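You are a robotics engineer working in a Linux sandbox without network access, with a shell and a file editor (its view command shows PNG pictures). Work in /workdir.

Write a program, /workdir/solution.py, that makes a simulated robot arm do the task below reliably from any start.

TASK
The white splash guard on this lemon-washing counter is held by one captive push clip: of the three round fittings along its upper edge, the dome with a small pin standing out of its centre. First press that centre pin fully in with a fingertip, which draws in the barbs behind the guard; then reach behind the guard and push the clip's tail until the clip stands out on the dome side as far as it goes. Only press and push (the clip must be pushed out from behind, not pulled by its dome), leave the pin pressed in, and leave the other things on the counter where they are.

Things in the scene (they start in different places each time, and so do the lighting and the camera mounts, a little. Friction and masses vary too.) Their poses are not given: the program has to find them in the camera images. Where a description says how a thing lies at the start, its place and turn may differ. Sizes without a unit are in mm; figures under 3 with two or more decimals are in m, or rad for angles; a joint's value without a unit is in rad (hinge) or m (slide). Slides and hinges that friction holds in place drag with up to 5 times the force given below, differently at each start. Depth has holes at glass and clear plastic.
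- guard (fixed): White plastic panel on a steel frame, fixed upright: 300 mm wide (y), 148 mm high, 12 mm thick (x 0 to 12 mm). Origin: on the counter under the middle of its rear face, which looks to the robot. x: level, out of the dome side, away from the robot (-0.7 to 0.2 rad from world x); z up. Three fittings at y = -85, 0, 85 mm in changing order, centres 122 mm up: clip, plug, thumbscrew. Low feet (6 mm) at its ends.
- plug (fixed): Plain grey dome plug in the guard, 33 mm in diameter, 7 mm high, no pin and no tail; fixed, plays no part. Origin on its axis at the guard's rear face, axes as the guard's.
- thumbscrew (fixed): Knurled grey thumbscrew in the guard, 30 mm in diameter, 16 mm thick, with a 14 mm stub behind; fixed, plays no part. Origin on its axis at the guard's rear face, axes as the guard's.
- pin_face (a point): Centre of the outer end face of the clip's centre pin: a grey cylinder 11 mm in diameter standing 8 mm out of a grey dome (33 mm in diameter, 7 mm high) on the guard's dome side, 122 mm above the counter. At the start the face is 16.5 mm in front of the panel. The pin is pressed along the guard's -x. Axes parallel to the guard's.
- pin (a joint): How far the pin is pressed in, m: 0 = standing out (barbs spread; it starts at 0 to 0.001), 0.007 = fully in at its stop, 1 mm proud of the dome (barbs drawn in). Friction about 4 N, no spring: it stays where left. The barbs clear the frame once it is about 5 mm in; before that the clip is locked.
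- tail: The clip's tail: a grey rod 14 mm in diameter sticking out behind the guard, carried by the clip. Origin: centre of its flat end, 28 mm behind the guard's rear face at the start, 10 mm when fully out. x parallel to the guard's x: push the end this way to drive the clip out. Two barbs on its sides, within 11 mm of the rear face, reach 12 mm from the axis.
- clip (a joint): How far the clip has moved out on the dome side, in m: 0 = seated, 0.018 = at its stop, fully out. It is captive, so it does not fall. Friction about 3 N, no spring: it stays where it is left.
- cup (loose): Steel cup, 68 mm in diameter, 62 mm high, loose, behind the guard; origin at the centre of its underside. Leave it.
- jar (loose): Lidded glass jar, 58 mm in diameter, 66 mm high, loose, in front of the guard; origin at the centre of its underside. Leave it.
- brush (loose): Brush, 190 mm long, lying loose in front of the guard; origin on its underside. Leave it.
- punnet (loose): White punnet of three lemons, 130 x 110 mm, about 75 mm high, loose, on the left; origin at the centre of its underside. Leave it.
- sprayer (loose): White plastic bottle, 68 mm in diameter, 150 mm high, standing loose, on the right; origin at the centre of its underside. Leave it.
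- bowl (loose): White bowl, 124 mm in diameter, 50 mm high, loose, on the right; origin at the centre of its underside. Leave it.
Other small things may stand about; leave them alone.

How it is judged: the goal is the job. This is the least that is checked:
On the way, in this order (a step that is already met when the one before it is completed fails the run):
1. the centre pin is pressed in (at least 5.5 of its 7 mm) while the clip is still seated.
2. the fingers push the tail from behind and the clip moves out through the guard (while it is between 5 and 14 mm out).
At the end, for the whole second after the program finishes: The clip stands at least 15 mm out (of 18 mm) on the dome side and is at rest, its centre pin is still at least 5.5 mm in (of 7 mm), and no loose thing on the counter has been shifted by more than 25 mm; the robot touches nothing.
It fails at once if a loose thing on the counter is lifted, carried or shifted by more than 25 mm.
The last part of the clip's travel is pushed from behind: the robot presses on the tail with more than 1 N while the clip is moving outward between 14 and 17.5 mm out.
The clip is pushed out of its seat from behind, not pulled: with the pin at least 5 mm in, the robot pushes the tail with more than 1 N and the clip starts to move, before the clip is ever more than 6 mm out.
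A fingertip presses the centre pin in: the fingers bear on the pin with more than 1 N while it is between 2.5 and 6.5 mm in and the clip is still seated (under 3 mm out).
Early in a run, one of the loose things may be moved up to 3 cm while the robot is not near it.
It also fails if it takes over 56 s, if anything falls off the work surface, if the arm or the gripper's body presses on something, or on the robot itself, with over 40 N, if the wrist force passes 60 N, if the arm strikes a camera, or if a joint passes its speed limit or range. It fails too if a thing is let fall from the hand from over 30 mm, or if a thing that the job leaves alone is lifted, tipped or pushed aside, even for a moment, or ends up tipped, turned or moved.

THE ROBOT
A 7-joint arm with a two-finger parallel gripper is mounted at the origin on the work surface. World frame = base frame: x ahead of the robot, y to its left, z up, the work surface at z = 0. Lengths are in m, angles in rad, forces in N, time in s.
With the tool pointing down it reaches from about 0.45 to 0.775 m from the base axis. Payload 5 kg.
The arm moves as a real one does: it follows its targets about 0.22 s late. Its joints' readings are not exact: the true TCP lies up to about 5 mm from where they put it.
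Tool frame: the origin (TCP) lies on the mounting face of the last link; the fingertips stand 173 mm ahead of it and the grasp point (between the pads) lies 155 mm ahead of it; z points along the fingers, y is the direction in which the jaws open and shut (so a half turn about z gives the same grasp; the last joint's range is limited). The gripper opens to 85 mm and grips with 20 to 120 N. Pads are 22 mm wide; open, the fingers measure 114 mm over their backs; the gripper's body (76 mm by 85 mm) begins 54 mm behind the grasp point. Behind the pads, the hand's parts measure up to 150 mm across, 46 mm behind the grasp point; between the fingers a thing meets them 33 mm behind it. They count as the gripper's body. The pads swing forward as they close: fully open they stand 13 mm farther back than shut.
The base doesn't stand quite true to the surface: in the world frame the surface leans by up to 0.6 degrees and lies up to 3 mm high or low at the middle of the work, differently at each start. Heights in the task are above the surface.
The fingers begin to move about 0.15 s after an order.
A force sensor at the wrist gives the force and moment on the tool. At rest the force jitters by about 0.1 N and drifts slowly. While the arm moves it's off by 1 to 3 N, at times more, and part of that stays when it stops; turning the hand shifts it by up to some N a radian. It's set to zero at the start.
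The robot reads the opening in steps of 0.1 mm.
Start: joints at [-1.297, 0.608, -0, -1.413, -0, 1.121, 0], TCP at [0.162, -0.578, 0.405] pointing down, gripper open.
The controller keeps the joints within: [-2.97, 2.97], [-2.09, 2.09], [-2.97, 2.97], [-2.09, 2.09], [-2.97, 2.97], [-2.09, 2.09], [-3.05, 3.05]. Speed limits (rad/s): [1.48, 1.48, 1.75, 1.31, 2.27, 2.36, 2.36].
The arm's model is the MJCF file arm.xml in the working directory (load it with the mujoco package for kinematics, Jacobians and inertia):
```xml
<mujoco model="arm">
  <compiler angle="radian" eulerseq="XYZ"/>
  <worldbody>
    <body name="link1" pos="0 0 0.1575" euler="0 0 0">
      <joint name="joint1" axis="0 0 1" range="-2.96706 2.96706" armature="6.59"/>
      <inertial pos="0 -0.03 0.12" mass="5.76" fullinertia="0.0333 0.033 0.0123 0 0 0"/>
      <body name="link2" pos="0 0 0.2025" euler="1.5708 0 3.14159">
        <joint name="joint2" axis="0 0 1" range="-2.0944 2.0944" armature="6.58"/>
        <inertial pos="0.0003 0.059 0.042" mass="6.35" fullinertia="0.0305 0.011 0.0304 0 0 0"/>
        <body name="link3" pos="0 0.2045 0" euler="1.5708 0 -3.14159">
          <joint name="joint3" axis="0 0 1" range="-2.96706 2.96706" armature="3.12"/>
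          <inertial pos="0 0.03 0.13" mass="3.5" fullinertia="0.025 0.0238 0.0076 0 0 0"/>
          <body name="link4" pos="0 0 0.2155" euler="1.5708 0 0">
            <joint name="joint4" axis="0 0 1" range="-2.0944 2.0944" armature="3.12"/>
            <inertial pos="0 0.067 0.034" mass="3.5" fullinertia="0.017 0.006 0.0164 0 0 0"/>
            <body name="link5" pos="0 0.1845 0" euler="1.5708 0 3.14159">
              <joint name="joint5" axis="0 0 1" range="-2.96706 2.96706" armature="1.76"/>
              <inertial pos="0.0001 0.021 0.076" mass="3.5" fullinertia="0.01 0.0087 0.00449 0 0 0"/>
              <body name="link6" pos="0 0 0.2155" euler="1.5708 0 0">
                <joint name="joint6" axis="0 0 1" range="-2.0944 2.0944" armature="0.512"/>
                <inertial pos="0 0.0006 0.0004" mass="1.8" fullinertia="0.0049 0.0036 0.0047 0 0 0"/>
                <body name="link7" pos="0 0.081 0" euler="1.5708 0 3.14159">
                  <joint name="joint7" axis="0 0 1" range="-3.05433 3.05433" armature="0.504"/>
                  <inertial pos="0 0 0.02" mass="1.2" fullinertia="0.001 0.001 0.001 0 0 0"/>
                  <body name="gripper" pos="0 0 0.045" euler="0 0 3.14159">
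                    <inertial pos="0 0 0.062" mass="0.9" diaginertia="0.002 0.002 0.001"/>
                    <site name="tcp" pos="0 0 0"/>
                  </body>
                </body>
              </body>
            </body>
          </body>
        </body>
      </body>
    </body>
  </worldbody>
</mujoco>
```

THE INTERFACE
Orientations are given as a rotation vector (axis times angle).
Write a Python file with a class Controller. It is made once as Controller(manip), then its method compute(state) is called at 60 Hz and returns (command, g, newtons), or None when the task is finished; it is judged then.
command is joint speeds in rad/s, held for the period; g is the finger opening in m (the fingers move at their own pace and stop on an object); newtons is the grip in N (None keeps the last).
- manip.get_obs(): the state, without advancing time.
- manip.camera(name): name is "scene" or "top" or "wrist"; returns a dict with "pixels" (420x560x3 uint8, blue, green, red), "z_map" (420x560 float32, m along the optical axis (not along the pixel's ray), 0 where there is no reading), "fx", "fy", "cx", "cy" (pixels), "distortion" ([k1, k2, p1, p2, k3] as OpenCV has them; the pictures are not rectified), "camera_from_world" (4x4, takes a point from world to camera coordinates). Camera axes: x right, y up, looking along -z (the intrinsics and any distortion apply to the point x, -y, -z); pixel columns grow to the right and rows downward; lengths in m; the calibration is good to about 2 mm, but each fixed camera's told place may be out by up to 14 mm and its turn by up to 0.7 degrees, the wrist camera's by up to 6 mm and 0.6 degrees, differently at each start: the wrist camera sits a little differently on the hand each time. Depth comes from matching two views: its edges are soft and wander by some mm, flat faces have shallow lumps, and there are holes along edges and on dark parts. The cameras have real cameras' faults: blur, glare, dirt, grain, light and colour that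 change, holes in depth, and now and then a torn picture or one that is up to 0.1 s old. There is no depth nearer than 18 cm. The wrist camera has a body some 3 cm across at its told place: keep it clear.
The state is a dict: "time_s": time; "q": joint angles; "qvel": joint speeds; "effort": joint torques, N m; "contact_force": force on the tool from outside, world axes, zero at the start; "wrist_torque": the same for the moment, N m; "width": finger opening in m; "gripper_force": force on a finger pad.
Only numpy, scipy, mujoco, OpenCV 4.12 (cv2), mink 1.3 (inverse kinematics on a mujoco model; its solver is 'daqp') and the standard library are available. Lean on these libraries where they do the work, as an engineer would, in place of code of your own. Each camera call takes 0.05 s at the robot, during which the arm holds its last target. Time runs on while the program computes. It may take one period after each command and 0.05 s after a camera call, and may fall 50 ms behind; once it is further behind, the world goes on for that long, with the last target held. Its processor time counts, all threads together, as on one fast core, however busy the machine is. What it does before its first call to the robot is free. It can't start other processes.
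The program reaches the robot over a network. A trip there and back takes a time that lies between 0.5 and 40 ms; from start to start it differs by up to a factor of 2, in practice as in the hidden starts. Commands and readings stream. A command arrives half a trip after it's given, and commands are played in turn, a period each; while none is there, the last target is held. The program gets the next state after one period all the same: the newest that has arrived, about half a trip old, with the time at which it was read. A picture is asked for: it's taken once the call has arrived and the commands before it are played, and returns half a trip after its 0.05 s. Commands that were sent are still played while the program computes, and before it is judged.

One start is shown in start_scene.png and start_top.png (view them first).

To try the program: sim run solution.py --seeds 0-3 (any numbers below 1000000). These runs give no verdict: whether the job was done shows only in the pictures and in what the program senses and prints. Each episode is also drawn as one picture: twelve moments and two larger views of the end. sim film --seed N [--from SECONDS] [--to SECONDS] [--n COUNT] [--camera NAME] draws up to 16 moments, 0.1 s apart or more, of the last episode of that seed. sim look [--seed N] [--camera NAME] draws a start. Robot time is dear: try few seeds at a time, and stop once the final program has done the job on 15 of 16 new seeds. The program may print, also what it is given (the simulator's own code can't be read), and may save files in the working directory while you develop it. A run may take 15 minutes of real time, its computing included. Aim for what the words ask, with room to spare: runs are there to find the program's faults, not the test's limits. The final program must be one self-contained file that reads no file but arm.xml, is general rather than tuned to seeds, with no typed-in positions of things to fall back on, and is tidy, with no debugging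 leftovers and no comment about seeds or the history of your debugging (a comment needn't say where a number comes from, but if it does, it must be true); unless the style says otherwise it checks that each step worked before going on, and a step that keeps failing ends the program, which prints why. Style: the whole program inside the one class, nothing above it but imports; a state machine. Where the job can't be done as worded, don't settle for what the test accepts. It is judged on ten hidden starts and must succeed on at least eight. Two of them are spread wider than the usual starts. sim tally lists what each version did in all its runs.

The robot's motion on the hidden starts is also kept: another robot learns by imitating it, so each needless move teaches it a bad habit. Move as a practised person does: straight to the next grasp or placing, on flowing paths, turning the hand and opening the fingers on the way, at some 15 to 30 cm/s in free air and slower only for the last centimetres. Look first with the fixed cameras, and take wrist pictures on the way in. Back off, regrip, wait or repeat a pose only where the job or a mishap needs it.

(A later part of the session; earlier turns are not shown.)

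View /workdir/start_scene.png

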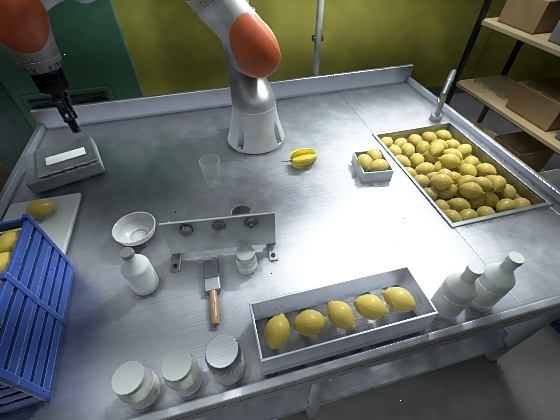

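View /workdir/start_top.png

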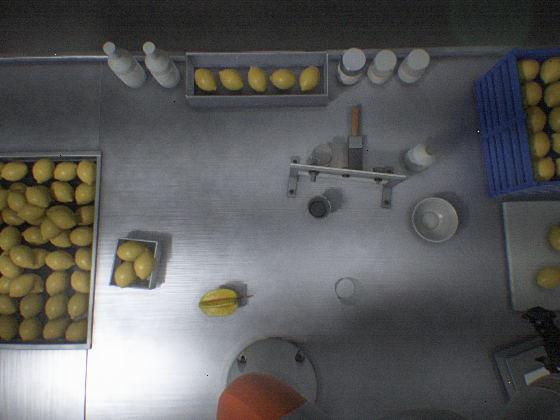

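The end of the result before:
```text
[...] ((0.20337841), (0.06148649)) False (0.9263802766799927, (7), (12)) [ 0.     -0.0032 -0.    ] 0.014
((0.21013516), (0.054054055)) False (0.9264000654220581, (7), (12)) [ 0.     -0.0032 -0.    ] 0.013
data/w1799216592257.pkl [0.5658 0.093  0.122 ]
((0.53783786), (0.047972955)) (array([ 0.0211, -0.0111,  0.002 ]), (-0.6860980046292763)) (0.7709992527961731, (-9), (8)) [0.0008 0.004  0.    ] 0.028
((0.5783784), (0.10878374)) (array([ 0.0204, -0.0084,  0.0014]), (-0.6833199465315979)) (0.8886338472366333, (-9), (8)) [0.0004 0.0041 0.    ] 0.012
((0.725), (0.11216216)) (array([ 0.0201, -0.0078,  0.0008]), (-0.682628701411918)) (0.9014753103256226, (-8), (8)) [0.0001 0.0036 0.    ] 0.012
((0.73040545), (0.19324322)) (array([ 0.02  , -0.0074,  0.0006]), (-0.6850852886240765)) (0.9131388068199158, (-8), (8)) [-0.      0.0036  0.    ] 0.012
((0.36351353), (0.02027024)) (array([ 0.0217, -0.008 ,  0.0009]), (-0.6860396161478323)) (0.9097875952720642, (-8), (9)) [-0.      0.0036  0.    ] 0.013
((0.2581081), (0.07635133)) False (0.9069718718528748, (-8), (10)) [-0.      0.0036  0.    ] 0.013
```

```bash
cd /workdir; cat > v5.py <<'E'
import pickle,glob,cv2,numpy as np
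rows=[]
for f in sorted(glob.glob('data/w*.pkl'))[:2]:
    D=pickle.load(open(f,'rb'))
    for i in(0,4):
        a=cv2.resize(D['pics'][i][0]['pixels'][235:335,180:540],None,fx=5,fy=5,interpolation=cv2.INTER_CUBIC)
        rows.append((255*(a/255.)**.6).astype(np.uint8))
cv2.imwrite('a.png',np.vstack(rows))
E
python v5.py
cat > dev_tail.py <<'E'

import pickle, time
Base = Controller
class Rec:
    def __init__(s, m): s.m=m; s.pics=[]
    def camera(s, n):
        c=s.m.camera(n); s.pics.append((n,c)); return c
class Controller(Base):
    def __init__(s, m):
        super().__init__(Rec(m)); s.log=[]; s.last=None
    def compute(s, st):
        r=super().compute(st)
        n=s.state.__name__
        s.log.append((n,st,s.target.q.copy(),s.tip(s.target)[0],s.tip(s.measured)[0]))
        if n!=s.last: print('%.2f %s'%(st['time_s'],n),end='; '); s.last=n
        if r is None:
            fn='data/r%d.pkl'%int(time.time()*1000); print('\n',fn,s.origin,s.tries)
            pickle.dump(dict(log=s.log,pics=s.manip.pics,o=s.origin,A=s.axes,hand=s.hand,looks=s.looks),open(fn,'wb'))
        return r
E
cat solution.py dev_tail.py > dev.py; sim run dev.py --seeds 0-2
```

View /workdir/a.png

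```text
seed 0: ran (14.73 s, 0.12 s of it while the program computed)
  peaks (forces smoothed over 0.04 s; joint_speed as a share of its limit): {'wrist_N': 38.81, 'joint_speed': 0.43}
  printed:
    0.00 approach; 3.19 descend; 4.58 press; 6.46 cross; 8.24 push; 11.99 withdraw; 13.32 verify; 
     data/r1799216918232.pkl [0.54292187 0.00572746 0.12796385] {}
seed 1: ran (14.72 s, 0.1 s of it while the program computed)
  peaks (forces smoothed over 0.04 s; joint_speed as a share of its limit): {'wrist_N': 40.75, 'joint_speed': 0.45}
  printed:
    0.00 approach; 3.43 descend; 4.95 press; 6.88 cross; 8.67 push; 11.98 withdraw; 13.32 verify; 
     data/r1799216917589.pkl [0.57375292 0.0703423  0.12339929] {}
seed 2: ran (13.84 s, 0.15 s of it while the program computed)
  peaks (forces smoothed over 0.04 s; joint_speed as a share of its limit): {'wrist_N': 41.74, 'joint_speed': 0.39}
  printed:
    0.00 approach; 2.89 descend; 4.12 press; 5.83 cross; 7.59 push; 11.11 withdraw; 12.44 verify; 
     data/r1799216916327.pkl [ 0.53901556 -0.07417961  0.12151952] {}
seed 0 drawn, picture: /workdir/pics/film_12_0.png
seed 1 drawn, picture: /workdir/pics/film_12_1.png
seed 2 drawn, picture: /workdir/pics/film_12_2.png
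3 run
```

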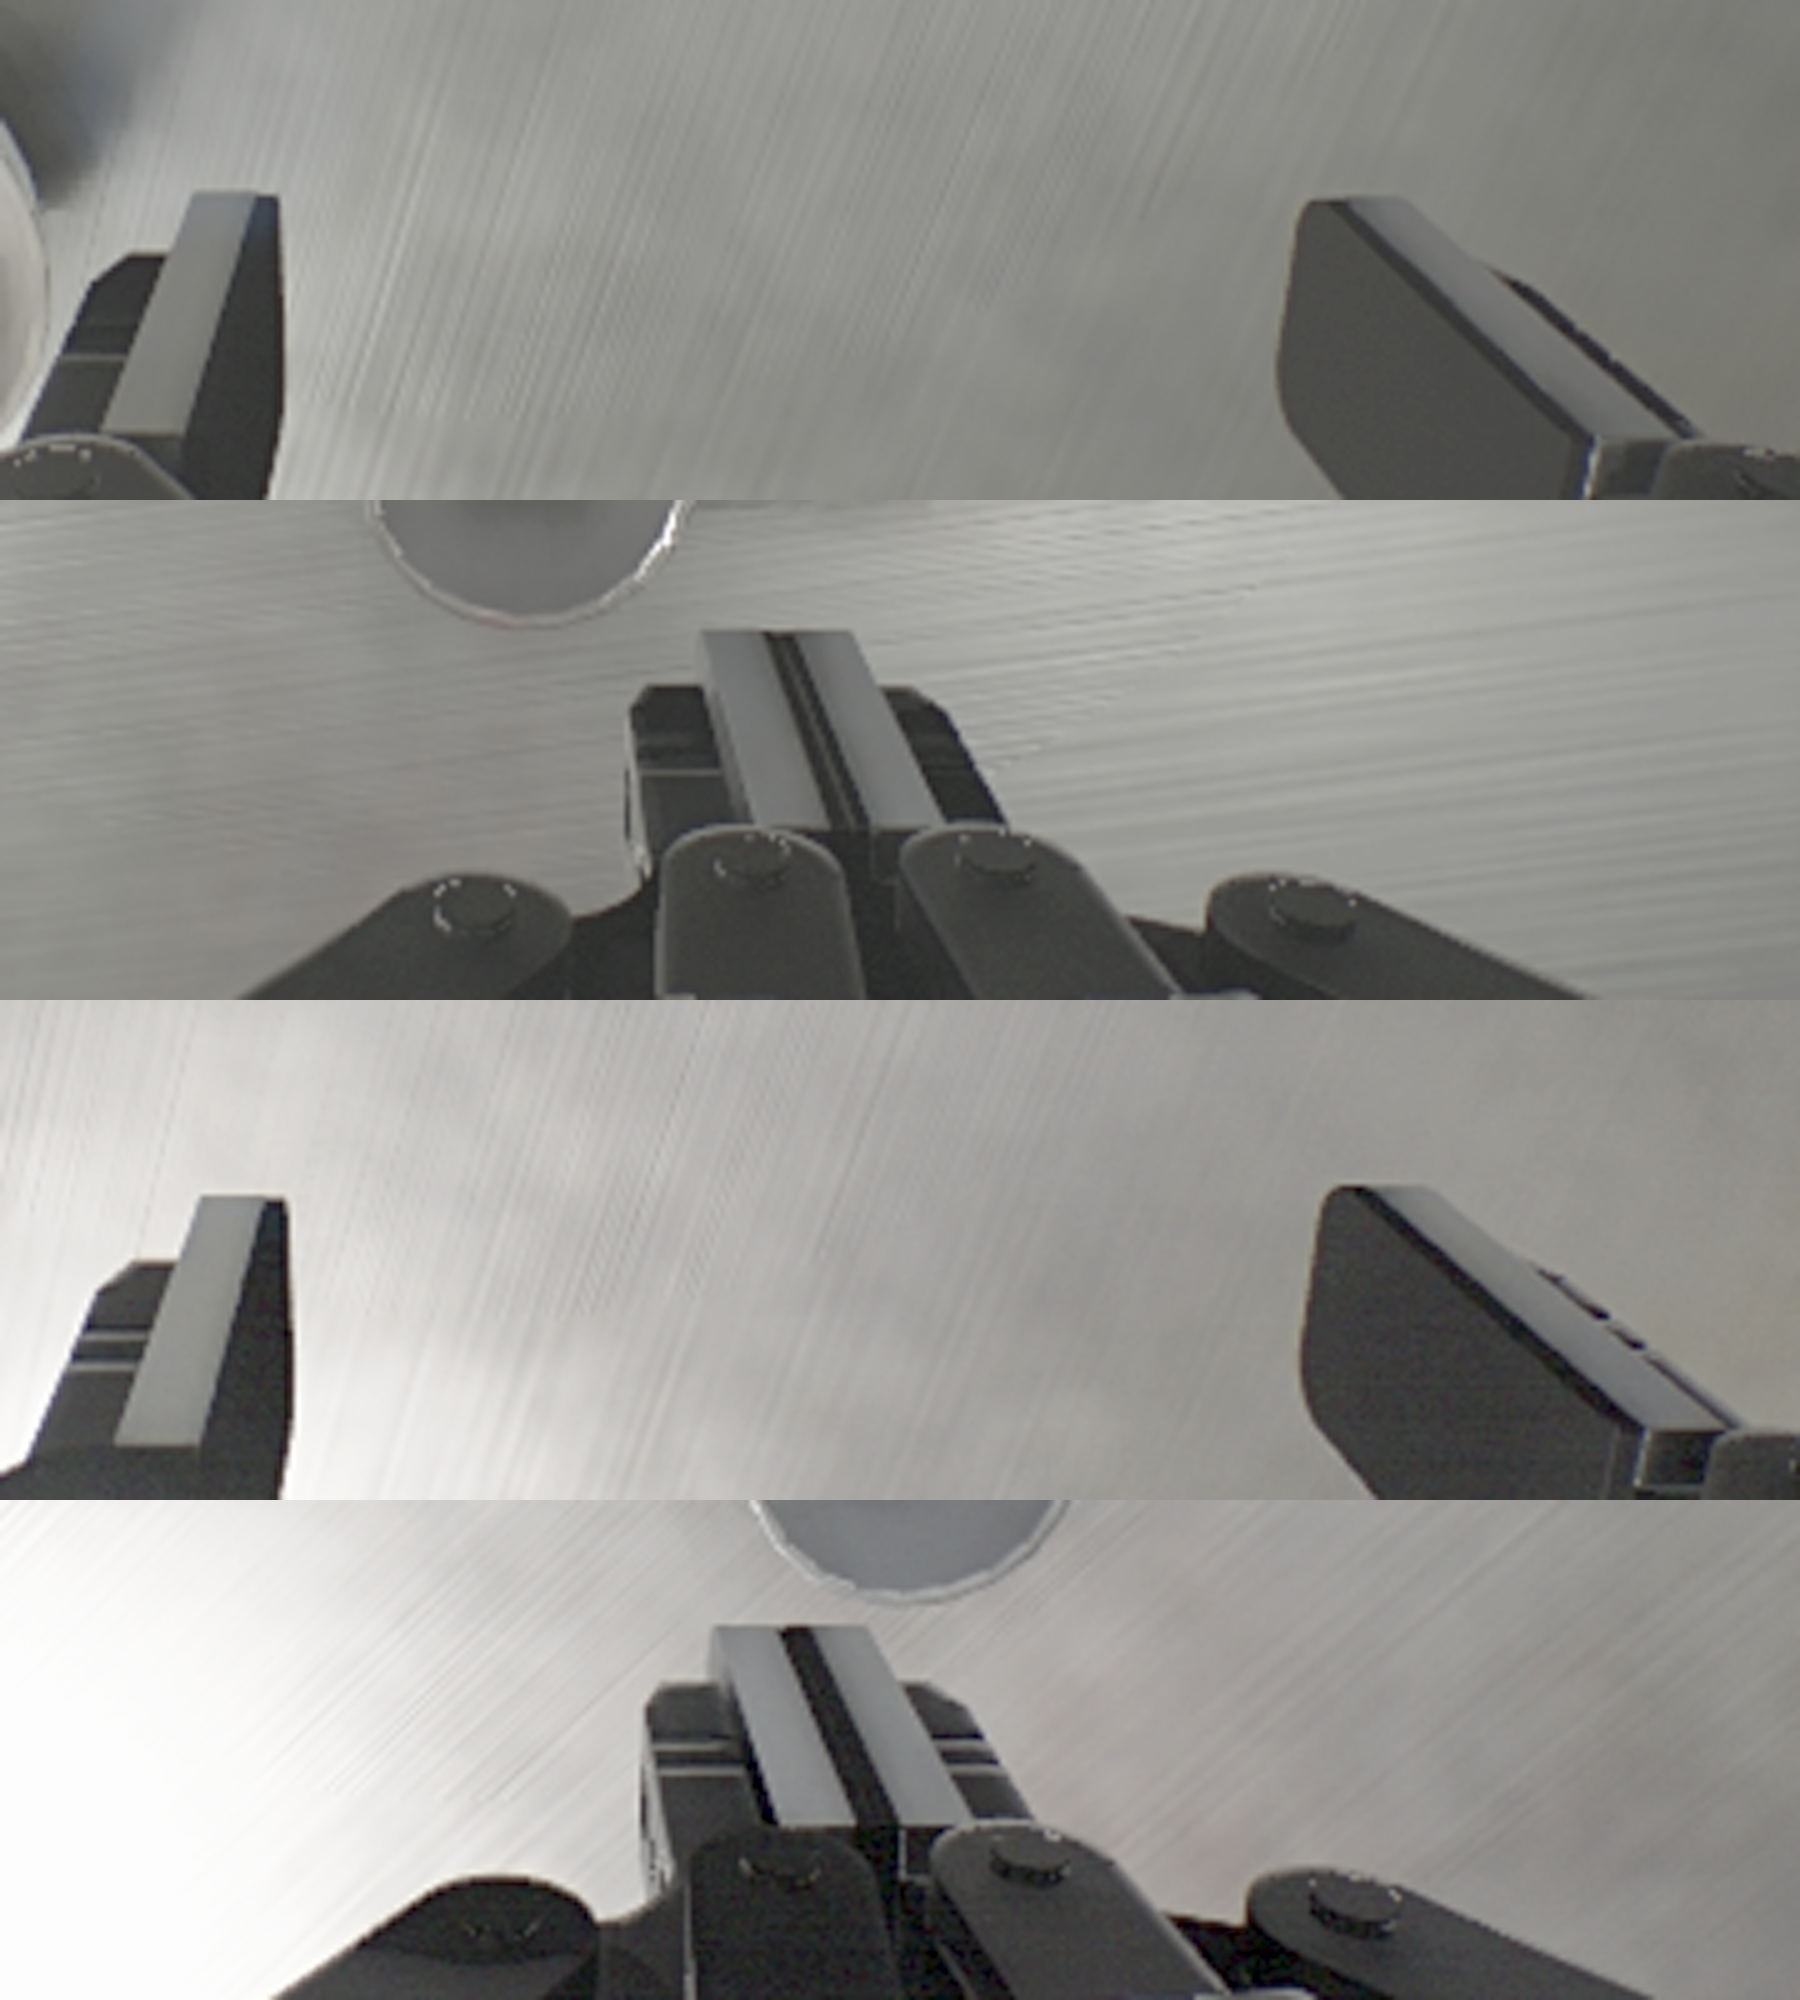

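```bash
cd /workdir; cat > an.py <<'E'
import pickle,glob,sys,numpy as np
np.set_printoptions(precision=1,suppress=True,linewidth=180)
for f in sys.argv[1:]:
    D=pickle.load(open(f,'rb'));o,A=D['o'],D['A'];print(f,[((l[0]-o)@A*1e3) for l in D['looks']])
    for i,(n,st,q,t,m) in enumerate(D['log']):
        if (n in('press','push') and i%7==0) or (n in('cross','descend') and i%10==0): print(n,'%.2f'%st['time_s'],(t-o)@A*1e3,(m-o)@A*1e3,st['contact_force']@A,st['wrist_torque']@A*10)
E
python an.py data/r1799216918232.pkl data/r1799216917589.pkl  data/r1799216916327.pkl
```

View /workdir/pics/film_12_2.png

```text
data/r1799216918232.pkl [array([-0. , -3.4,  0.2]), array([ 0. , -2.9, -0.2])]
descend 3.31 [-21.1  -7.8 106.4] [-18.6 -32.7 107. ] [-0.9 -1.3 -0.3] [-0.3  0.5  0.1]
descend 3.48 [ -4.    0.  103.5] [-20.7 -16.9 106.7] [-2.3 -1.1 -0.2] [-0.2  0.9  0.1]
descend 3.64 [22.2  0.6 99. ] [-12.   -5.7 105.1] [-2.6 -1.4 -0.6] [-0.1  1.   0.1]
descend 3.81 [44.4  0.2 86.3] [  8.2  -0.7 101.5] [-1.3 -1.2 -0.1] [-0.3  0.6  0.1]
descend 3.98 [52.5 -0.  64.4] [30.8  0.4 93.1] [-0.8 -1.6  0.6] [-0.4  0.1  0.1]
descend 4.14 [52.5 -0.  37.7] [45.6  0.3 76.4] [ 0.  -2.1  0.2] [-0.4  0.   0.1]
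descend 4.31 [52.5 -0.  11. ] [50.9  0.2 52.9] [-1.1 -1.4 -0.1] [-0.5  0.4  0.1]
descend 4.47 [50.  -0.  -8.3] [52.3  0.3 27.1] [-1.5 -0.8 -0.7] [-0.4  0.3  0.1]
press 4.67 [ 46.3  -0.  -10. ] [50.6  0.1  1.3] [-1.  -1.8 -1.3] [-0.4  0.4  0.1]
press 4.79 [ 45.2  -0.  -10. ] [48.6  0.  -5.5] [-1.4 -1.7 -0.8] [-0.4  0.5  0.1]
press 4.91 [ 44.  -0. -10.] [47.   0.  -8.3] [-1.1 -1.3 -0.4] [-0.3  0.5  0.1]
press 5.03 [ 42.8  -0.  -10. ] [45.6  0.  -9.4] [-1.4 -1.5 -0.3] [-0.4  0.5  0. ]
press 5.14 [ 41.7  -0.  -10. ] [44.4 -0.  -9.8] [-1.4 -1.8 -0.5] [-0.5  0.4  0.1]
press 5.26 [ 40.5  -0.  -10. ] [43.2 -0.  -9.9] [-1.1 -1.6  0.2] [-0.5  0.4  0.1]
press 5.38 [ 39.3  -0.  -10. ] [ 42.   0. -10.] [-1.5 -1.4  0. ] [-0.4  0.4  0.1]
press 5.49 [ 38.2  -0.  -10. ] [ 40.9   0.  -10. ] [ 3.1 -1.4 -0. ] [-0.9 -8.2  0.2]
press 5.61 [ 37.  -0. -10.] [40.   0.  -9.9] [ 2.7 -1.3 -1.1] [-0.3 -8.3  0.2]
press 5.72 [ 35.8  -0.  -10. ] [38.9  0.  -9.9] [ 3.1 -1.4 -1. ] [-0.2 -8.4  0.1]
press 5.84 [ 34.7  -0.  -10. ] [37.7  0.  -9.9] [ 3.1 -1.2 -1.2] [-0.1 -8.4  0.1]
press 5.96 [ 33.5  -0.  -10. ] [36.5  0.  -9.9] [ 2.8 -1.1 -1.2] [ 0.  -8.4  0.1]
press 6.08 [ 32.3  -0.  -10. ] [35.4  0.  -9.9] [ 2.7 -1.1 -1.1] [ 0.2 -8.3  0.1]
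press 6.19 [ 31.2  -0.  -10. ] [34.3  0.1 -9.9] [ 7.8 -1.4 -1.8] [ -0.6 -18.9   0.3]
press 6.31 [ 30.3  -0.  -10. ] [34.   0.1 -9.8] [17.6 -1.7 -5.7] [ -0.7 -39.9   0.4]
press 6.42 [ 29.9  -0.  -10. ] [33.7  0.1 -9.7] [27.  -1.8 -9.1] [ -0.8 -60.1   0.6]
cross 6.47 [ 30.3  -0.  -10. ] [33.6  0.1 -9.6] [30.1 -1.6 -9.8] [ -0.8 -67.3   0.7]
cross 6.64 [39.2 -0.  -5.4] [33.6 -0.  -9.6] [ 31.3  -1.6 -12. ] [ -0.5 -69.4   0.6]
cross 6.81 [41.4 -0.  14.3] [35.3 -0.1 -7.6] [-1.4 -1.5 -1. ] [-0.4  0.7  0.1]
cross 6.97 [40.4 -0.  38.1] [39.5 -0.   4.4] [-1.1 -1.4 -0.6] [-0.4  0.4  0.1]
cross 7.14 [30.6 -0.  49.8] [40.4  0.2 24.7] [-1.3 -1.3  1.2] [-0.3  0.4  0.1]
cross 7.31 [ 5.5 -0.  54.7] [35.4  0.1 41. ] [-0.2 -1.3  0.4] [-0.5 -0.2  0.1]
cross 7.47 [-21.2  -0.   54.3] [18.3  0.3 50.4] [-1.2 -1.3  0.5] [-0.4  0.2  0.1]
cross 7.64 [-45.   -0.   47.6] [-5.7  0.4 53.5] [-1.2 -1.7  0.2] [-0.4  0.3  0.1]
cross 7.81 [-51.2  -0.   33.8] [-30.2   0.5  50.6] [-2.1 -0.9  0.2] [-0.4  0.9  0.1]
cross 7.97 [-52.   -0.    8.7] [-44.8   0.4  40.8] [-2.2 -1.9  0.7] [-0.5  0.8  0.1]
cross 8.14 [-49.3  -0.   -8.9] [-49.8   0.3  22.1] [-1.8 -2.   0.3] [-0.4  0.6  0.1]
push 8.29 [-46.3  -0.  -10. ] [-50.2   0.2   4. ] [-1.5 -1.1 -1.2] [-0.4  0.6  0.1]
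push 8.41 [-45.2  -0.  -10. ] [-48.6   0.   -4.2] [-1.4 -1.7 -0.5] [-0.3  0.5  0.1]
push 8.53 [-44.  -0. -10.] [-47.   -0.   -7.8] [-1.6 -1.4 -0.4] [-0.4  0.4  0.1]
push 8.64 [-42.8  -0.  -10. ] [-45.7  -0.   -9.2] [-1.2 -1.8 -0.2] [-0.4  0.5  0.1]
push 8.76 [-41.7  -0.  -10. ] [-44.4  -0.   -9.7] [-1.3 -1.1  0. ] [-0.4  0.5  0.1]
push 8.88 [-40.5  -0.  -10. ] [-43.2   0.   -9.9] [-1.4 -1.6 -0.3] [-0.4  0.5  0.1]
push 8.99 [-39.3  -0.  -10. ] [-42.  -0. -10.] [-1.4 -1.7  0.3] [-0.4  0.4  0.1]
push 9.11 [-38.2  -0.  -10. ] [-40.9  -0.  -10. ] [-1.5 -1.8  0. ] [-0.4  0.5  0.1]
push 9.22 [-37.  -0. -10.] [-39.7  -0.  -10. ] [-1.4 -1.7 -0.1] [-0.4  0.4  0.2]
push 9.34 [-35.8  -0.  -10. ] [-38.5   0.  -10. ] [-1.4 -1.3  0. ] [-0.3  0.4  0.1]
push 9.46 [-34.7  -0.  -10. ] [-37.4   0.  -10. ] [-1.4 -1.5  0. ] [-0.5  0.5  0.1]
push 9.57 [-33.6  -0.  -10. ] [-36.9  -0.  -10.1] [-13.6  -0.7   4. ] [ 1.1 25.3 -0.1]
push 9.69 [-32.6  -0.  -10. ] [-35.9  -0.  -10.1] [-13.4  -1.1   4.6] [ 0.3 25.2 -0.1]
push 9.81 [-31.7  -0.  -10. ] [-34.9  -0.  -10.1] [-13.3  -1.4   4.6] [ 0.1 25.1 -0.1]
push 9.93 [-30.7  -0.  -10. ] [-33.9  -0.  -10.1] [-13.3  -1.2   4.5] [-0.1 25.1 -0.2]
push 10.04 [-29.8  -0.  -10. ] [-32.9  -0.1 -10.1] [-13.7  -1.5   4.6] [-0.2 25.1 -0.2]
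push 10.16 [-28.9  -0.  -10. ] [-31.9  -0.1 -10.1] [-13.6  -1.2   4.5] [-0.4 25.1 -0.2]
push 10.28 [-27.9  -0.  -10. ] [-31.   -0.1 -10.1] [-13.4  -1.7   4.7] [-0.5 25.1 -0.2]
push 10.39 [-27.  -0. -10.] [-30.1  -0.1 -10.1] [-13.5  -1.5   4.4] [-0.7 25.1 -0.2]
push 10.51 [-26.  -0. -10.] [-29.1  -0.1 -10.1] [-13.5  -1.6   4.6] [-0.8 25.2 -0.2]
push 10.62 [-25.1  -0.  -10. ] [-28.2  -0.1 -10.1] [-13.4  -1.7   4.7] [-1.  25.1 -0.2]
push 10.74 [-24.1  -0.  -10. ] [-27.2  -0.1 -10.1] [-13.3  -1.8   4.7] [-1.  25.1 -0.2]
push 10.86 [-23.2  -0.  -10. ] [-26.3  -0.1 -10.1] [-13.5  -1.9   4.7] [-1.2 25.2 -0.2]
push 10.97 [-22.2  -0.  -10. ] [-25.3  -0.1 -10.1] [-13.3  -2.    4.6] [-1.4 25.1 -0.2]
push 11.09 [-21.3  -0.  -10. ] [-24.4  -0.1 -10.1] [-13.4  -2.    4.5] [-1.5 25.2 -0.2]
push 11.21 [-20.4  -0.  -10. ] [-23.5  -0.1 -10.1] [-13.7  -2.    4.3] [-1.7 25.1 -0.2]
push 11.32 [-19.4  -0.  -10. ] [-22.5  -0.1 -10.1] [-13.7  -2.5   4.4] [-1.9 25.2 -0.3]
push 11.44 [-18.5  -0.  -10. ] [-21.6  -0.1 -10.1] [-13.4  -2.4   4.2] [-2.1 25.2 -0.3]
push 11.56 [-17.5  -0.  -10. ] [-20.6  -0.1 -10.1] [-13.6  -2.4   4.6] [-2.1 25.2 -0.3]
push 11.68 [-16.6  -0.  -10. ] [-19.7  -0.1 -10.1] [-13.4  -2.6   4.6] [-2.3 25.1 -0.3]
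push 11.79 [-15.7  -0.  -10. ] [-18.8  -0.1 -10.1] [-16.5  -2.1   4.7] [-1.7 32.6 -0.3]
push 11.91 [-15.1  -0.  -10. ] [-18.6  -0.2 -10.2] [-26.2  -1.7   9. ] [-1.1 51.6 -0.5]
data/r1799216917589.pkl [array([-0. ,  2.9,  0.2]), array([-0. ,  4.4, -0.2])]
descend 3.45 [-47.1 -16.7 111.6] [-41.4 -44.8 111.6] [-0.6  3.4  0.5] [1.1 0.1 0.3]
descend 3.62 [-38.5  -5.  109.9] [-45.  -26.3 111.6] [-0.3  2.  -0.6] [0.3 0.2 0.3]
descend 3.78 [-14.1   0.2 105.8] [-41.9 -12.6 110.7] [-1.3  2.5  0.3] [0.4 0.6 0.3]
descend 3.95 [ 12.1   0.5 101.1] [-26.2  -3.7 108. ] [-1.2  1.4 -1.1] [0.4 0.3 0.3]
descend 4.12 [36.7  0.2 91.1] [ -3.   -0.3 103.9] [0.1 2.  0.7] [0.3 0.  0.3]
descend 4.28 [51.2  0.  72.3] [21.6  0.5 96.6] [0.2 2.1 0.3] [ 0.3 -0.2  0.3]
descend 4.45 [52.5 -0.  46.9] [41.   0.4 82.5] [0.7 1.5 1.1] [ 0.1 -0.5  0.2]
descend 4.62 [52.5 -0.  20.2] [49.5  0.2 61.2] [0.5 2.  0.6] [ 0.1 -0.3  0.3]
descend 4.78 [51.5 -0.  -3.7] [51.9  0.2 36. ] [ 0.3  1.5 -0.1] [ 0.2 -0.1  0.3]
press 5.00 [ 46.8  -0.  -10. ] [51.3  0.1  5.2] [ 0.1  1.1 -0.6] [ 0.2 -0.1  0.2]
press 5.12 [ 45.7  -0.  -10. ] [49.2  0.  -3.8] [-0.1  1.7 -0.6] [ 0.1 -0.   0.3]
press 5.23 [ 44.5  -0.  -10. ] [47.5  0.  -7.6] [-0.4  2.2 -0.3] [0.2 0.  0.4]
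press 5.35 [ 43.3  -0.  -10. ] [46.2  0.  -9.1] [-0.   1.6 -0.1] [ 0.2 -0.1  0.3]
press 5.47 [ 42.2  -0.  -10. ] [44.9  0.  -9.7] [-0.2  1.7  0.1] [ 0.2 -0.1  0.2]
press 5.58 [ 41.  -0. -10.] [43.7  0.  -9.9] [-0.1  1.8  0.1] [ 0.2 -0.   0.3]
press 5.70 [ 39.8  -0.  -10. ] [ 42.5   0.  -10. ] [-0.1  1.6 -0.1] [ 0.2 -0.   0.3]
press 5.82 [ 38.7  -0.  -10. ] [ 41.4   0.  -10. ] [-0.1  1.6 -0.1] [ 0.1 -0.1  0.2]
press 5.93 [ 37.5  -0.  -10. ] [ 40.2   0.  -10. ] [-0.1  1.7 -0.1] [ 0.2 -0.   0.2]
press 6.05 [ 36.3  -0.  -10. ] [39.4  0.  -9.9] [ 4.1  1.9 -1.1] [ 0.5 -8.8  0.3]
press 6.17 [ 35.2  -0.  -10. ] [38.2  0.  -9.9] [ 4.1  1.8 -1.3] [ 0.7 -8.7  0.2]
press 6.28 [ 34.  -0. -10.] [37.   0.  -9.9] [ 3.9  2.  -1.3] [ 0.7 -8.8  0.2]
press 6.40 [ 32.8  -0.  -10. ] [35.9  0.  -9.9] [ 3.8  2.  -0.9] [ 0.9 -8.7  0.2]
press 6.52 [ 31.7  -0.  -10. ] [34.7  0.  -9.9] [ 4.1  2.  -1.1] [ 1.1 -8.7  0.2]
press 6.63 [ 30.5  -0.  -10. ] [33.8  0.1 -9.9] [10.4  2.  -2.5] [  0.3 -22.    0.4]
press 6.75 [ 29.8  -0.  -10. ] [33.5  0.  -9.8] [20.5  2.4 -6. ] [  1.2 -43.6   0.3]
press 6.87 [ 29.3  -0.  -10. ] [33.2  0.  -9.7] [29.5  2.7 -9.4] [  1.7 -62.9   0.3]
cross 6.95 [31.8 -0.  -9.8] [33.1  0.  -9.6] [ 34.4   2.8 -11.2] [  2.1 -73.5   0.3]
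cross 7.12 [40.7 -0.  -1.7] [33.4 -0.1 -9.5] [ 22.4   3.1 -12.6] [  3.  -49.6   0.3]
cross 7.28 [41.2 -0.  21.5] [36.5 -0.  -5.6] [ 0.5  1.4 -1.2] [ 0.3 -0.1  0.3]
cross 7.45 [39.4 -0.  41.9] [40.   0.   9.6] [0.3 1.9 0.1] [ 0.2 -0.1  0.3]
cross 7.62 [24.7 -0.  51.9] [40.   0.2 29.8] [0.2 1.3 0. ] [ 0.2 -0.3  0.3]
cross 7.78 [-1.7 -0.  55. ] [31.9  0.1 44.3] [1.2 1.  0.9] [ 0.1 -0.6  0.3]
cross 7.95 [-28.3  -0.   53.4] [12.2  0.3 51.8] [0.7 2.3 0.9] [ 0.2 -0.3  0.3]
cross 8.12 [-48.4  -0.   44.4] [-12.6   0.5  53.4] [-0.2  2.   0.7] [0.2 0.  0.3]
cross 8.28 [-51.5  -0.   28.1] [-35.4   0.5  48.7] [-1.7  1.7  0.9] [0.2 0.5 0.3]
cross 8.45 [-52.   -0.    2.3] [-46.7   0.4  36.7] [-0.3  2.1  0.7] [0.1 0.3 0.2]
cross 8.62 [-47.6  -0.   -9.9] [-50.4   0.3  16.3] [-0.7  2.2 -0.7] [0.2 0.1 0.2]
push 8.73 [-46.2  -0.  -10. ] [-50.2   0.1   3. ] [-0.1  1.8 -1.3] [0.2 0.2 0.3]
push 8.85 [-45.  -0. -10.] [-48.5   0.   -4.7] [ 0.2  1.6 -0.6] [ 0.2 -0.1  0.3]
push 8.97 [-43.8  -0.  -10. ] [-46.9  -0.   -8. ] [-0.1  1.5 -0.2] [ 0.2 -0.1  0.3]
push 9.08 [-42.7  -0.  -10. ] [-45.5  -0.   -9.2] [ 0.   1.7 -0.2] [ 0.2 -0.1  0.3]
push 9.20 [-41.5  -0.  -10. ] [-44.2  -0.   -9.7] [-0.1  1.9  0.2] [ 0.2 -0.1  0.3]
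push 9.32 [-40.3  -0.  -10. ] [-43.    0.   -9.9] [-0.4  1.8 -0. ] [0.2 0.  0.3]
push 9.43 [-39.2  -0.  -10. ] [-41.9   0.  -10. ] [-0.2  1.8  0.1] [ 0.2 -0.   0.3]
push 9.55 [-38.  -0. -10.] [-40.7   0.  -10. ] [-0.2  2.   0.1] [ 0.2 -0.   0.2]
push 9.67 [-36.8  -0.  -10. ] [-39.5   0.  -10. ] [-0.1  1.8  0. ] [ 0.2 -0.1  0.2]
push 9.78 [-35.7  -0.  -10. ] [-38.4   0.  -10. ] [-0.1  1.7  0.2] [ 0.1 -0.   0.3]
push 9.90 [-34.5  -0.  -10. ] [-37.4  -0.  -10. ] [-6.9  1.9  1.7] [ 1.2 13.3  0.2]
push 10.02 [-33.3  -0.  -10. ] [-36.5  -0.  -10. ] [-6.8  1.7  2.3] [-0.1 13.   0.1]
push 10.13 [-32.2  -0.  -10. ] [-35.4  -0.  -10.1] [-6.6  1.5  2.6] [-0.2 13.1  0.1]
push 10.25 [-31.  -0. -10.] [-34.2  -0.  -10.1] [-6.4  1.4  2.5] [-0.4 13.   0.1]
push 10.37 [-29.8  -0.  -10. ] [-33.   -0.  -10.1] [-6.5  1.3  2.4] [-0.5 13.1  0.1]
push 10.48 [-28.7  -0.  -10. ] [-31.9  -0.  -10.1] [-6.4  1.4  2.6] [-0.7 13.   0.1]
push 10.60 [-27.5  -0.  -10. ] [-30.7  -0.  -10.1] [-6.3  1.5  2.2] [-0.8 13.1  0.1]
push 10.72 [-26.3  -0.  -10. ] [-29.5  -0.  -10.1] [-6.6  1.   2.2] [-1.  13.1  0.1]
push 10.83 [-25.2  -0.  -10. ] [-28.4  -0.1 -10.1] [-6.7  1.2  2.2] [-1.1 13.   0.1]
push 10.95 [-24.  -0. -10.] [-27.2  -0.1 -10.1] [-6.6  1.3  2.3] [-1.4 13.1  0.1]
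push 11.07 [-22.8  -0.  -10. ] [-26.   -0.1 -10.1] [-6.7  1.   2.2] [-1.4 13.1  0.1]
push 11.18 [-21.7  -0.  -10. ] [-24.9  -0.1 -10.1] [-6.6  0.9  2.1] [-1.6 13.1  0.1]
push 11.30 [-20.5  -0.  -10. ] [-23.7  -0.1 -10.1] [-6.7  0.8  1.9] [-1.8 13.1  0. ]
push 11.42 [-19.3  -0.  -10. ] [-22.5  -0.1 -10.1] [-6.5  0.8  1.9] [-1.9 13.1  0.1]
push 11.53 [-18.2  -0.  -10. ] [-21.4  -0.1 -10.1] [-6.3  0.5  2. ] [-2.  13.1  0. ]
push 11.65 [-17.  -0. -10.] [-20.2  -0.1 -10.1] [-6.5  0.5  1.8] [-2.2 13.1  0. ]
push 11.77 [-15.9  -0.  -10. ] [-19.2  -0.1 -10.1] [-12.8   1.    3.4] [-1.3 26.   0. ]
push 11.88 [-15.2  -0.  -10. ] [-19.   -0.1 -10.2] [-24.1   0.6   8.1] [-2.1 48.7 -0.2]
data/r1799216916327.pkl [array([-0.4, -1.7, -0.3]), array([ 0.4, -1. ,  0.3])]
descend 2.96 [ -6.5 -16.2 112.8] [-22.  -41.6 113.4] [0.1 1.6 0.1] [ 0.5 -0.4 -0. ]
descend 3.12 [ 16.1  -5.1 107. ] [-12.  -25.5 113. ] [-0.9  1.   0. ] [ 0.1  0.2 -0. ]
descend 3.29 [39.5 -1.7 95.9] [  5.4 -12.3 109.7] [-0.3  1.  -0. ] [ 0.3  0.1 -0. ]
descend 3.46 [51.4 -0.1 74.5] [ 27.1  -5.  101.5] [0.1 1.4 0.8] [ 0.1 -0.3 -0.1]
descend 3.62 [52.5 -0.  47.9] [43.4 -1.7 85.2] [0.5 0.3 0.6] [ 0.1 -0.6 -0.1]
descend 3.79 [52.5 -0.  21.3] [50.3 -0.4 61.8] [-0.2  1.1  0.4] [ 0.  -0.3 -0. ]
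descend 3.96 [51.7 -0.  -3. ] [52.2 -0.1 36. ] [0.1 1.2 0. ] [ 0.  -0.1 -0.1]
press 4.19 [ 46.7  -0.  -10. ] [51.1 -0.   3.4] [-0.4  1.3 -0.7] [-0.1 -0.2 -0. ]
press 4.31 [ 45.5  -0.  -10. ] [48.9 -0.  -4.6] [-0.1  0.9 -0.6] [-0.1 -0.1 -0. ]
press 4.42 [ 44.3  -0.  -10. ] [47.3 -0.  -7.9] [-0.5  0.9 -0.1] [-0. -0. -0.]
press 4.54 [ 43.2  -0.  -10. ] [45.9 -0.  -9.2] [-0.3  0.8  0.1] [-0.1 -0.1 -0.1]
press 4.66 [ 42.  -0. -10.] [44.7 -0.  -9.7] [-0.1  1.   0.3] [-0.  -0.1 -0. ]
press 4.78 [ 40.8  -0.  -10. ] [43.5 -0.  -9.9] [ 0.3  1.  -0.1] [ 0.  -0.1 -0. ]
press 4.89 [ 39.7  -0.  -10. ] [ 42.3  -0.  -10. ] [ 3.8  0.7 -0.5] [-0.1 -8.1 -0. ]
press 5.01 [ 38.5  -0.  -10. ] [41.5 -0.  -9.9] [ 4.1  0.8 -1.7] [-0.1 -8.8 -0.1]
press 5.12 [ 37.3  -0.  -10. ] [40.3 -0.  -9.9] [ 4.1  0.7 -1.5] [ 0.  -8.8 -0.1]
press 5.24 [ 36.2  -0.  -10. ] [39.1 -0.  -9.9] [ 3.9  1.  -1.6] [-0.1 -8.8 -0.1]
press 5.36 [ 35.  -0. -10.] [38.  -0.  -9.9] [ 3.9  1.  -1.5] [-0.1 -8.8 -0.1]
press 5.47 [ 33.8  -0.  -10. ] [36.8 -0.  -9.9] [ 4.   0.9 -1.6] [-0.1 -8.8 -0.1]
press 5.59 [ 32.7  -0.  -10. ] [36.  -0.  -9.8] [10.6  1.1 -4.1] [ -0.2 -23.4  -0.2]
press 5.71 [ 32.  -0. -10.] [35.7 -0.  -9.7] [21.3  0.9 -9. ] [ -0.2 -45.4  -0.4]
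cross 5.96 [37.9 -0.  -7.6] [35.3 -0.  -9.4] [ 35.1   1.1 -16.9] [ -0.2 -75.6  -0.7]
cross 6.12 [41.5 -0.   9.2] [36.1 -0.  -8.5] [ 3.7  0.9 -4.4] [-0.2 -8.7 -0.1]
cross 6.29 [40.7 -0.  34.5] [39.3 -0.   1.7] [ 0.2  0.8 -1. ] [ 0.  -0.2  0. ]
cross 6.46 [34.  -0.  47.9] [40.6 -0.  21.8] [0.1 1.2 0.5] [ 0.  -0.4 -0. ]
cross 6.62 [10.6 -0.  54.3] [36.8  0.  39.1] [0.7 0.4 0.4] [-0.  -0.6 -0.1]
cross 6.79 [-16.   -0.   54.7] [21.5 -0.  49.6] [0.9 1.5 0.3] [-0.1 -0.5 -0. ]
cross 6.96 [-41.5  -0.   49.6] [-1.8  0.  53.5] [0.2 1.1 0.6] [-0.  -0.1 -0.1]
cross 7.12 [-51.   -0.   37.3] [-26.7  -0.   51.5] [-0.   1.2  0.7] [-0.1  0.3 -0.1]
cross 7.29 [-51.9  -0.   13.9] [-43.2  -0.   42.7] [-1.1  0.5  1.2] [-0.   0.3 -0.1]
cross 7.46 [-50.4  -0.   -7.1] [-49.2  -0.   25.2] [-0.3  0.7  0.4] [ 0.   0.  -0.1]
push 7.69 [-45.8  -0.  -10. ] [-49.4  -0.   -1. ] [-0.4  0.8 -1. ] [-0.1 -0.1 -0. ]
push 7.81 [-44.7  -0.  -10. ] [-47.8  -0.   -6.4] [-0.6  0.8 -0.4] [-0.1 -0.1 -0.1]
push 7.92 [-43.5  -0.  -10. ] [-46.3  -0.   -8.6] [-0.4  0.9 -0.1] [-0.1 -0.  -0. ]
push 8.04 [-42.3  -0.  -10. ] [-45.1  -0.   -9.5] [-0.3  1.1  0.1] [-0.  -0.1 -0.1]
push 8.16 [-41.2  -0.  -10. ] [-43.8  -0.   -9.8] [-0.3  1.   0.2] [-0.  -0.1 -0. ]
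push 8.28 [-40.  -0. -10.] [-42.6  -0.   -9.9] [-0.4  0.8  0. ] [-0.  -0.1 -0. ]
push 8.39 [-38.8  -0.  -10. ] [-41.4  -0.  -10. ] [-0.1  1.  -0.2] [-0.1 -0.1 -0. ]
push 8.51 [-37.7  -0.  -10. ] [-40.3  -0.  -10. ] [-0.3  0.8 -0.1] [-0.1 -0.1 -0.1]
push 8.62 [-36.5  -0.  -10. ] [-39.1  -0.  -10. ] [-0.2  0.7 -0. ] [ 0.  -0.1  0. ]
push 8.74 [-35.3  -0.  -10. ] [-37.9  -0.  -10. ] [-0.1  1.  -0.3] [-0.  -0.1 -0.1]
push 8.86 [-34.2  -0.  -10. ] [-36.8  -0.  -10. ] [-0.3  0.8  0.1] [-0.  -0.1 -0.1]
push 8.97 [-33.  -0. -10.] [-35.6  -0.  -10. ] [-0.1  0.9  0.1] [ 0.   0.  -0.1]
push 9.09 [-31.8  -0.  -10. ] [-34.9   0.  -10.1] [-6.4  0.7  3.7] [ 0.  11.9  0. ]
push 9.21 [-30.7  -0.  -10. ] [-33.8  -0.  -10.1] [-6.2  0.8  3.4] [-0.  11.7  0.1]
push 9.32 [-29.5  -0.  -10. ] [-32.6  -0.  -10.1] [-6.1  0.9  3.6] [-0.  11.8  0.1]
push 9.44 [-28.4  -0.  -10. ] [-31.4  -0.  -10.1] [-6.1  0.9  3.8] [-0.1 11.8  0.1]
push 9.56 [-27.2  -0.  -10. ] [-30.3  -0.  -10.1] [-6.3  0.7  3.9] [-0.  11.8  0. ]
push 9.68 [-26.  -0. -10.] [-29.1  -0.  -10.1] [-6.4  1.1  4.1] [-0.1 11.8  0.1]
push 9.79 [-24.9  -0.  -10. ] [-27.9  -0.  -10.1] [-6.4  0.8  4.1] [-0.1 11.8  0. ]
push 9.91 [-23.7  -0.  -10. ] [-26.8  -0.  -10.1] [-6.3  0.7  3.8] [-0.  11.7  0.1]
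push 10.03 [-22.6  -0.  -10. ] [-25.6   0.  -10.1] [-6.5  1.2  4.1] [-0.1 11.8  0.1]
push 10.14 [-21.4  -0.  -10. ] [-24.5  -0.  -10.1] [-6.3  0.9  3.8] [ 0.  11.7  0.1]
push 10.26 [-20.2  -0.  -10. ] [-23.3  -0.  -10.1] [-6.3  0.6  4.1] [ 0.  11.8  0. ]
push 10.38 [-19.1  -0.  -10. ] [-22.1  -0.  -10.1] [-6.5  0.9  4.1] [ 0.  11.7  0. ]
push 10.49 [-17.9  -0.  -10. ] [-21.   -0.  -10.1] [-6.5  0.7  4. ] [ 0.  11.7  0. ]
push 10.61 [-16.8  -0.  -10. ] [-19.8  -0.  -10.1] [-6.2  0.7  4. ] [ 0.  11.7  0.1]
push 10.72 [-15.6  -0.  -10. ] [-18.7  -0.  -10.1] [-6.1  1.3  4.1] [-0.  11.7  0.1]
push 10.84 [-14.4  -0.  -10. ] [-17.5   0.  -10. ] [-6.4  0.7  4.2] [ 0.  11.7  0.1]
push 10.96 [-13.5  -0.  -10. ] [-16.9  -0.  -10.1] [-16.5   0.6   9.8] [-0.1 32.6  0.2]
push 11.07 [-13.  -0. -10.] [-16.7  -0.  -10.3] [-27.3   0.6  16.6] [-0.2 54.1  0.4]
```

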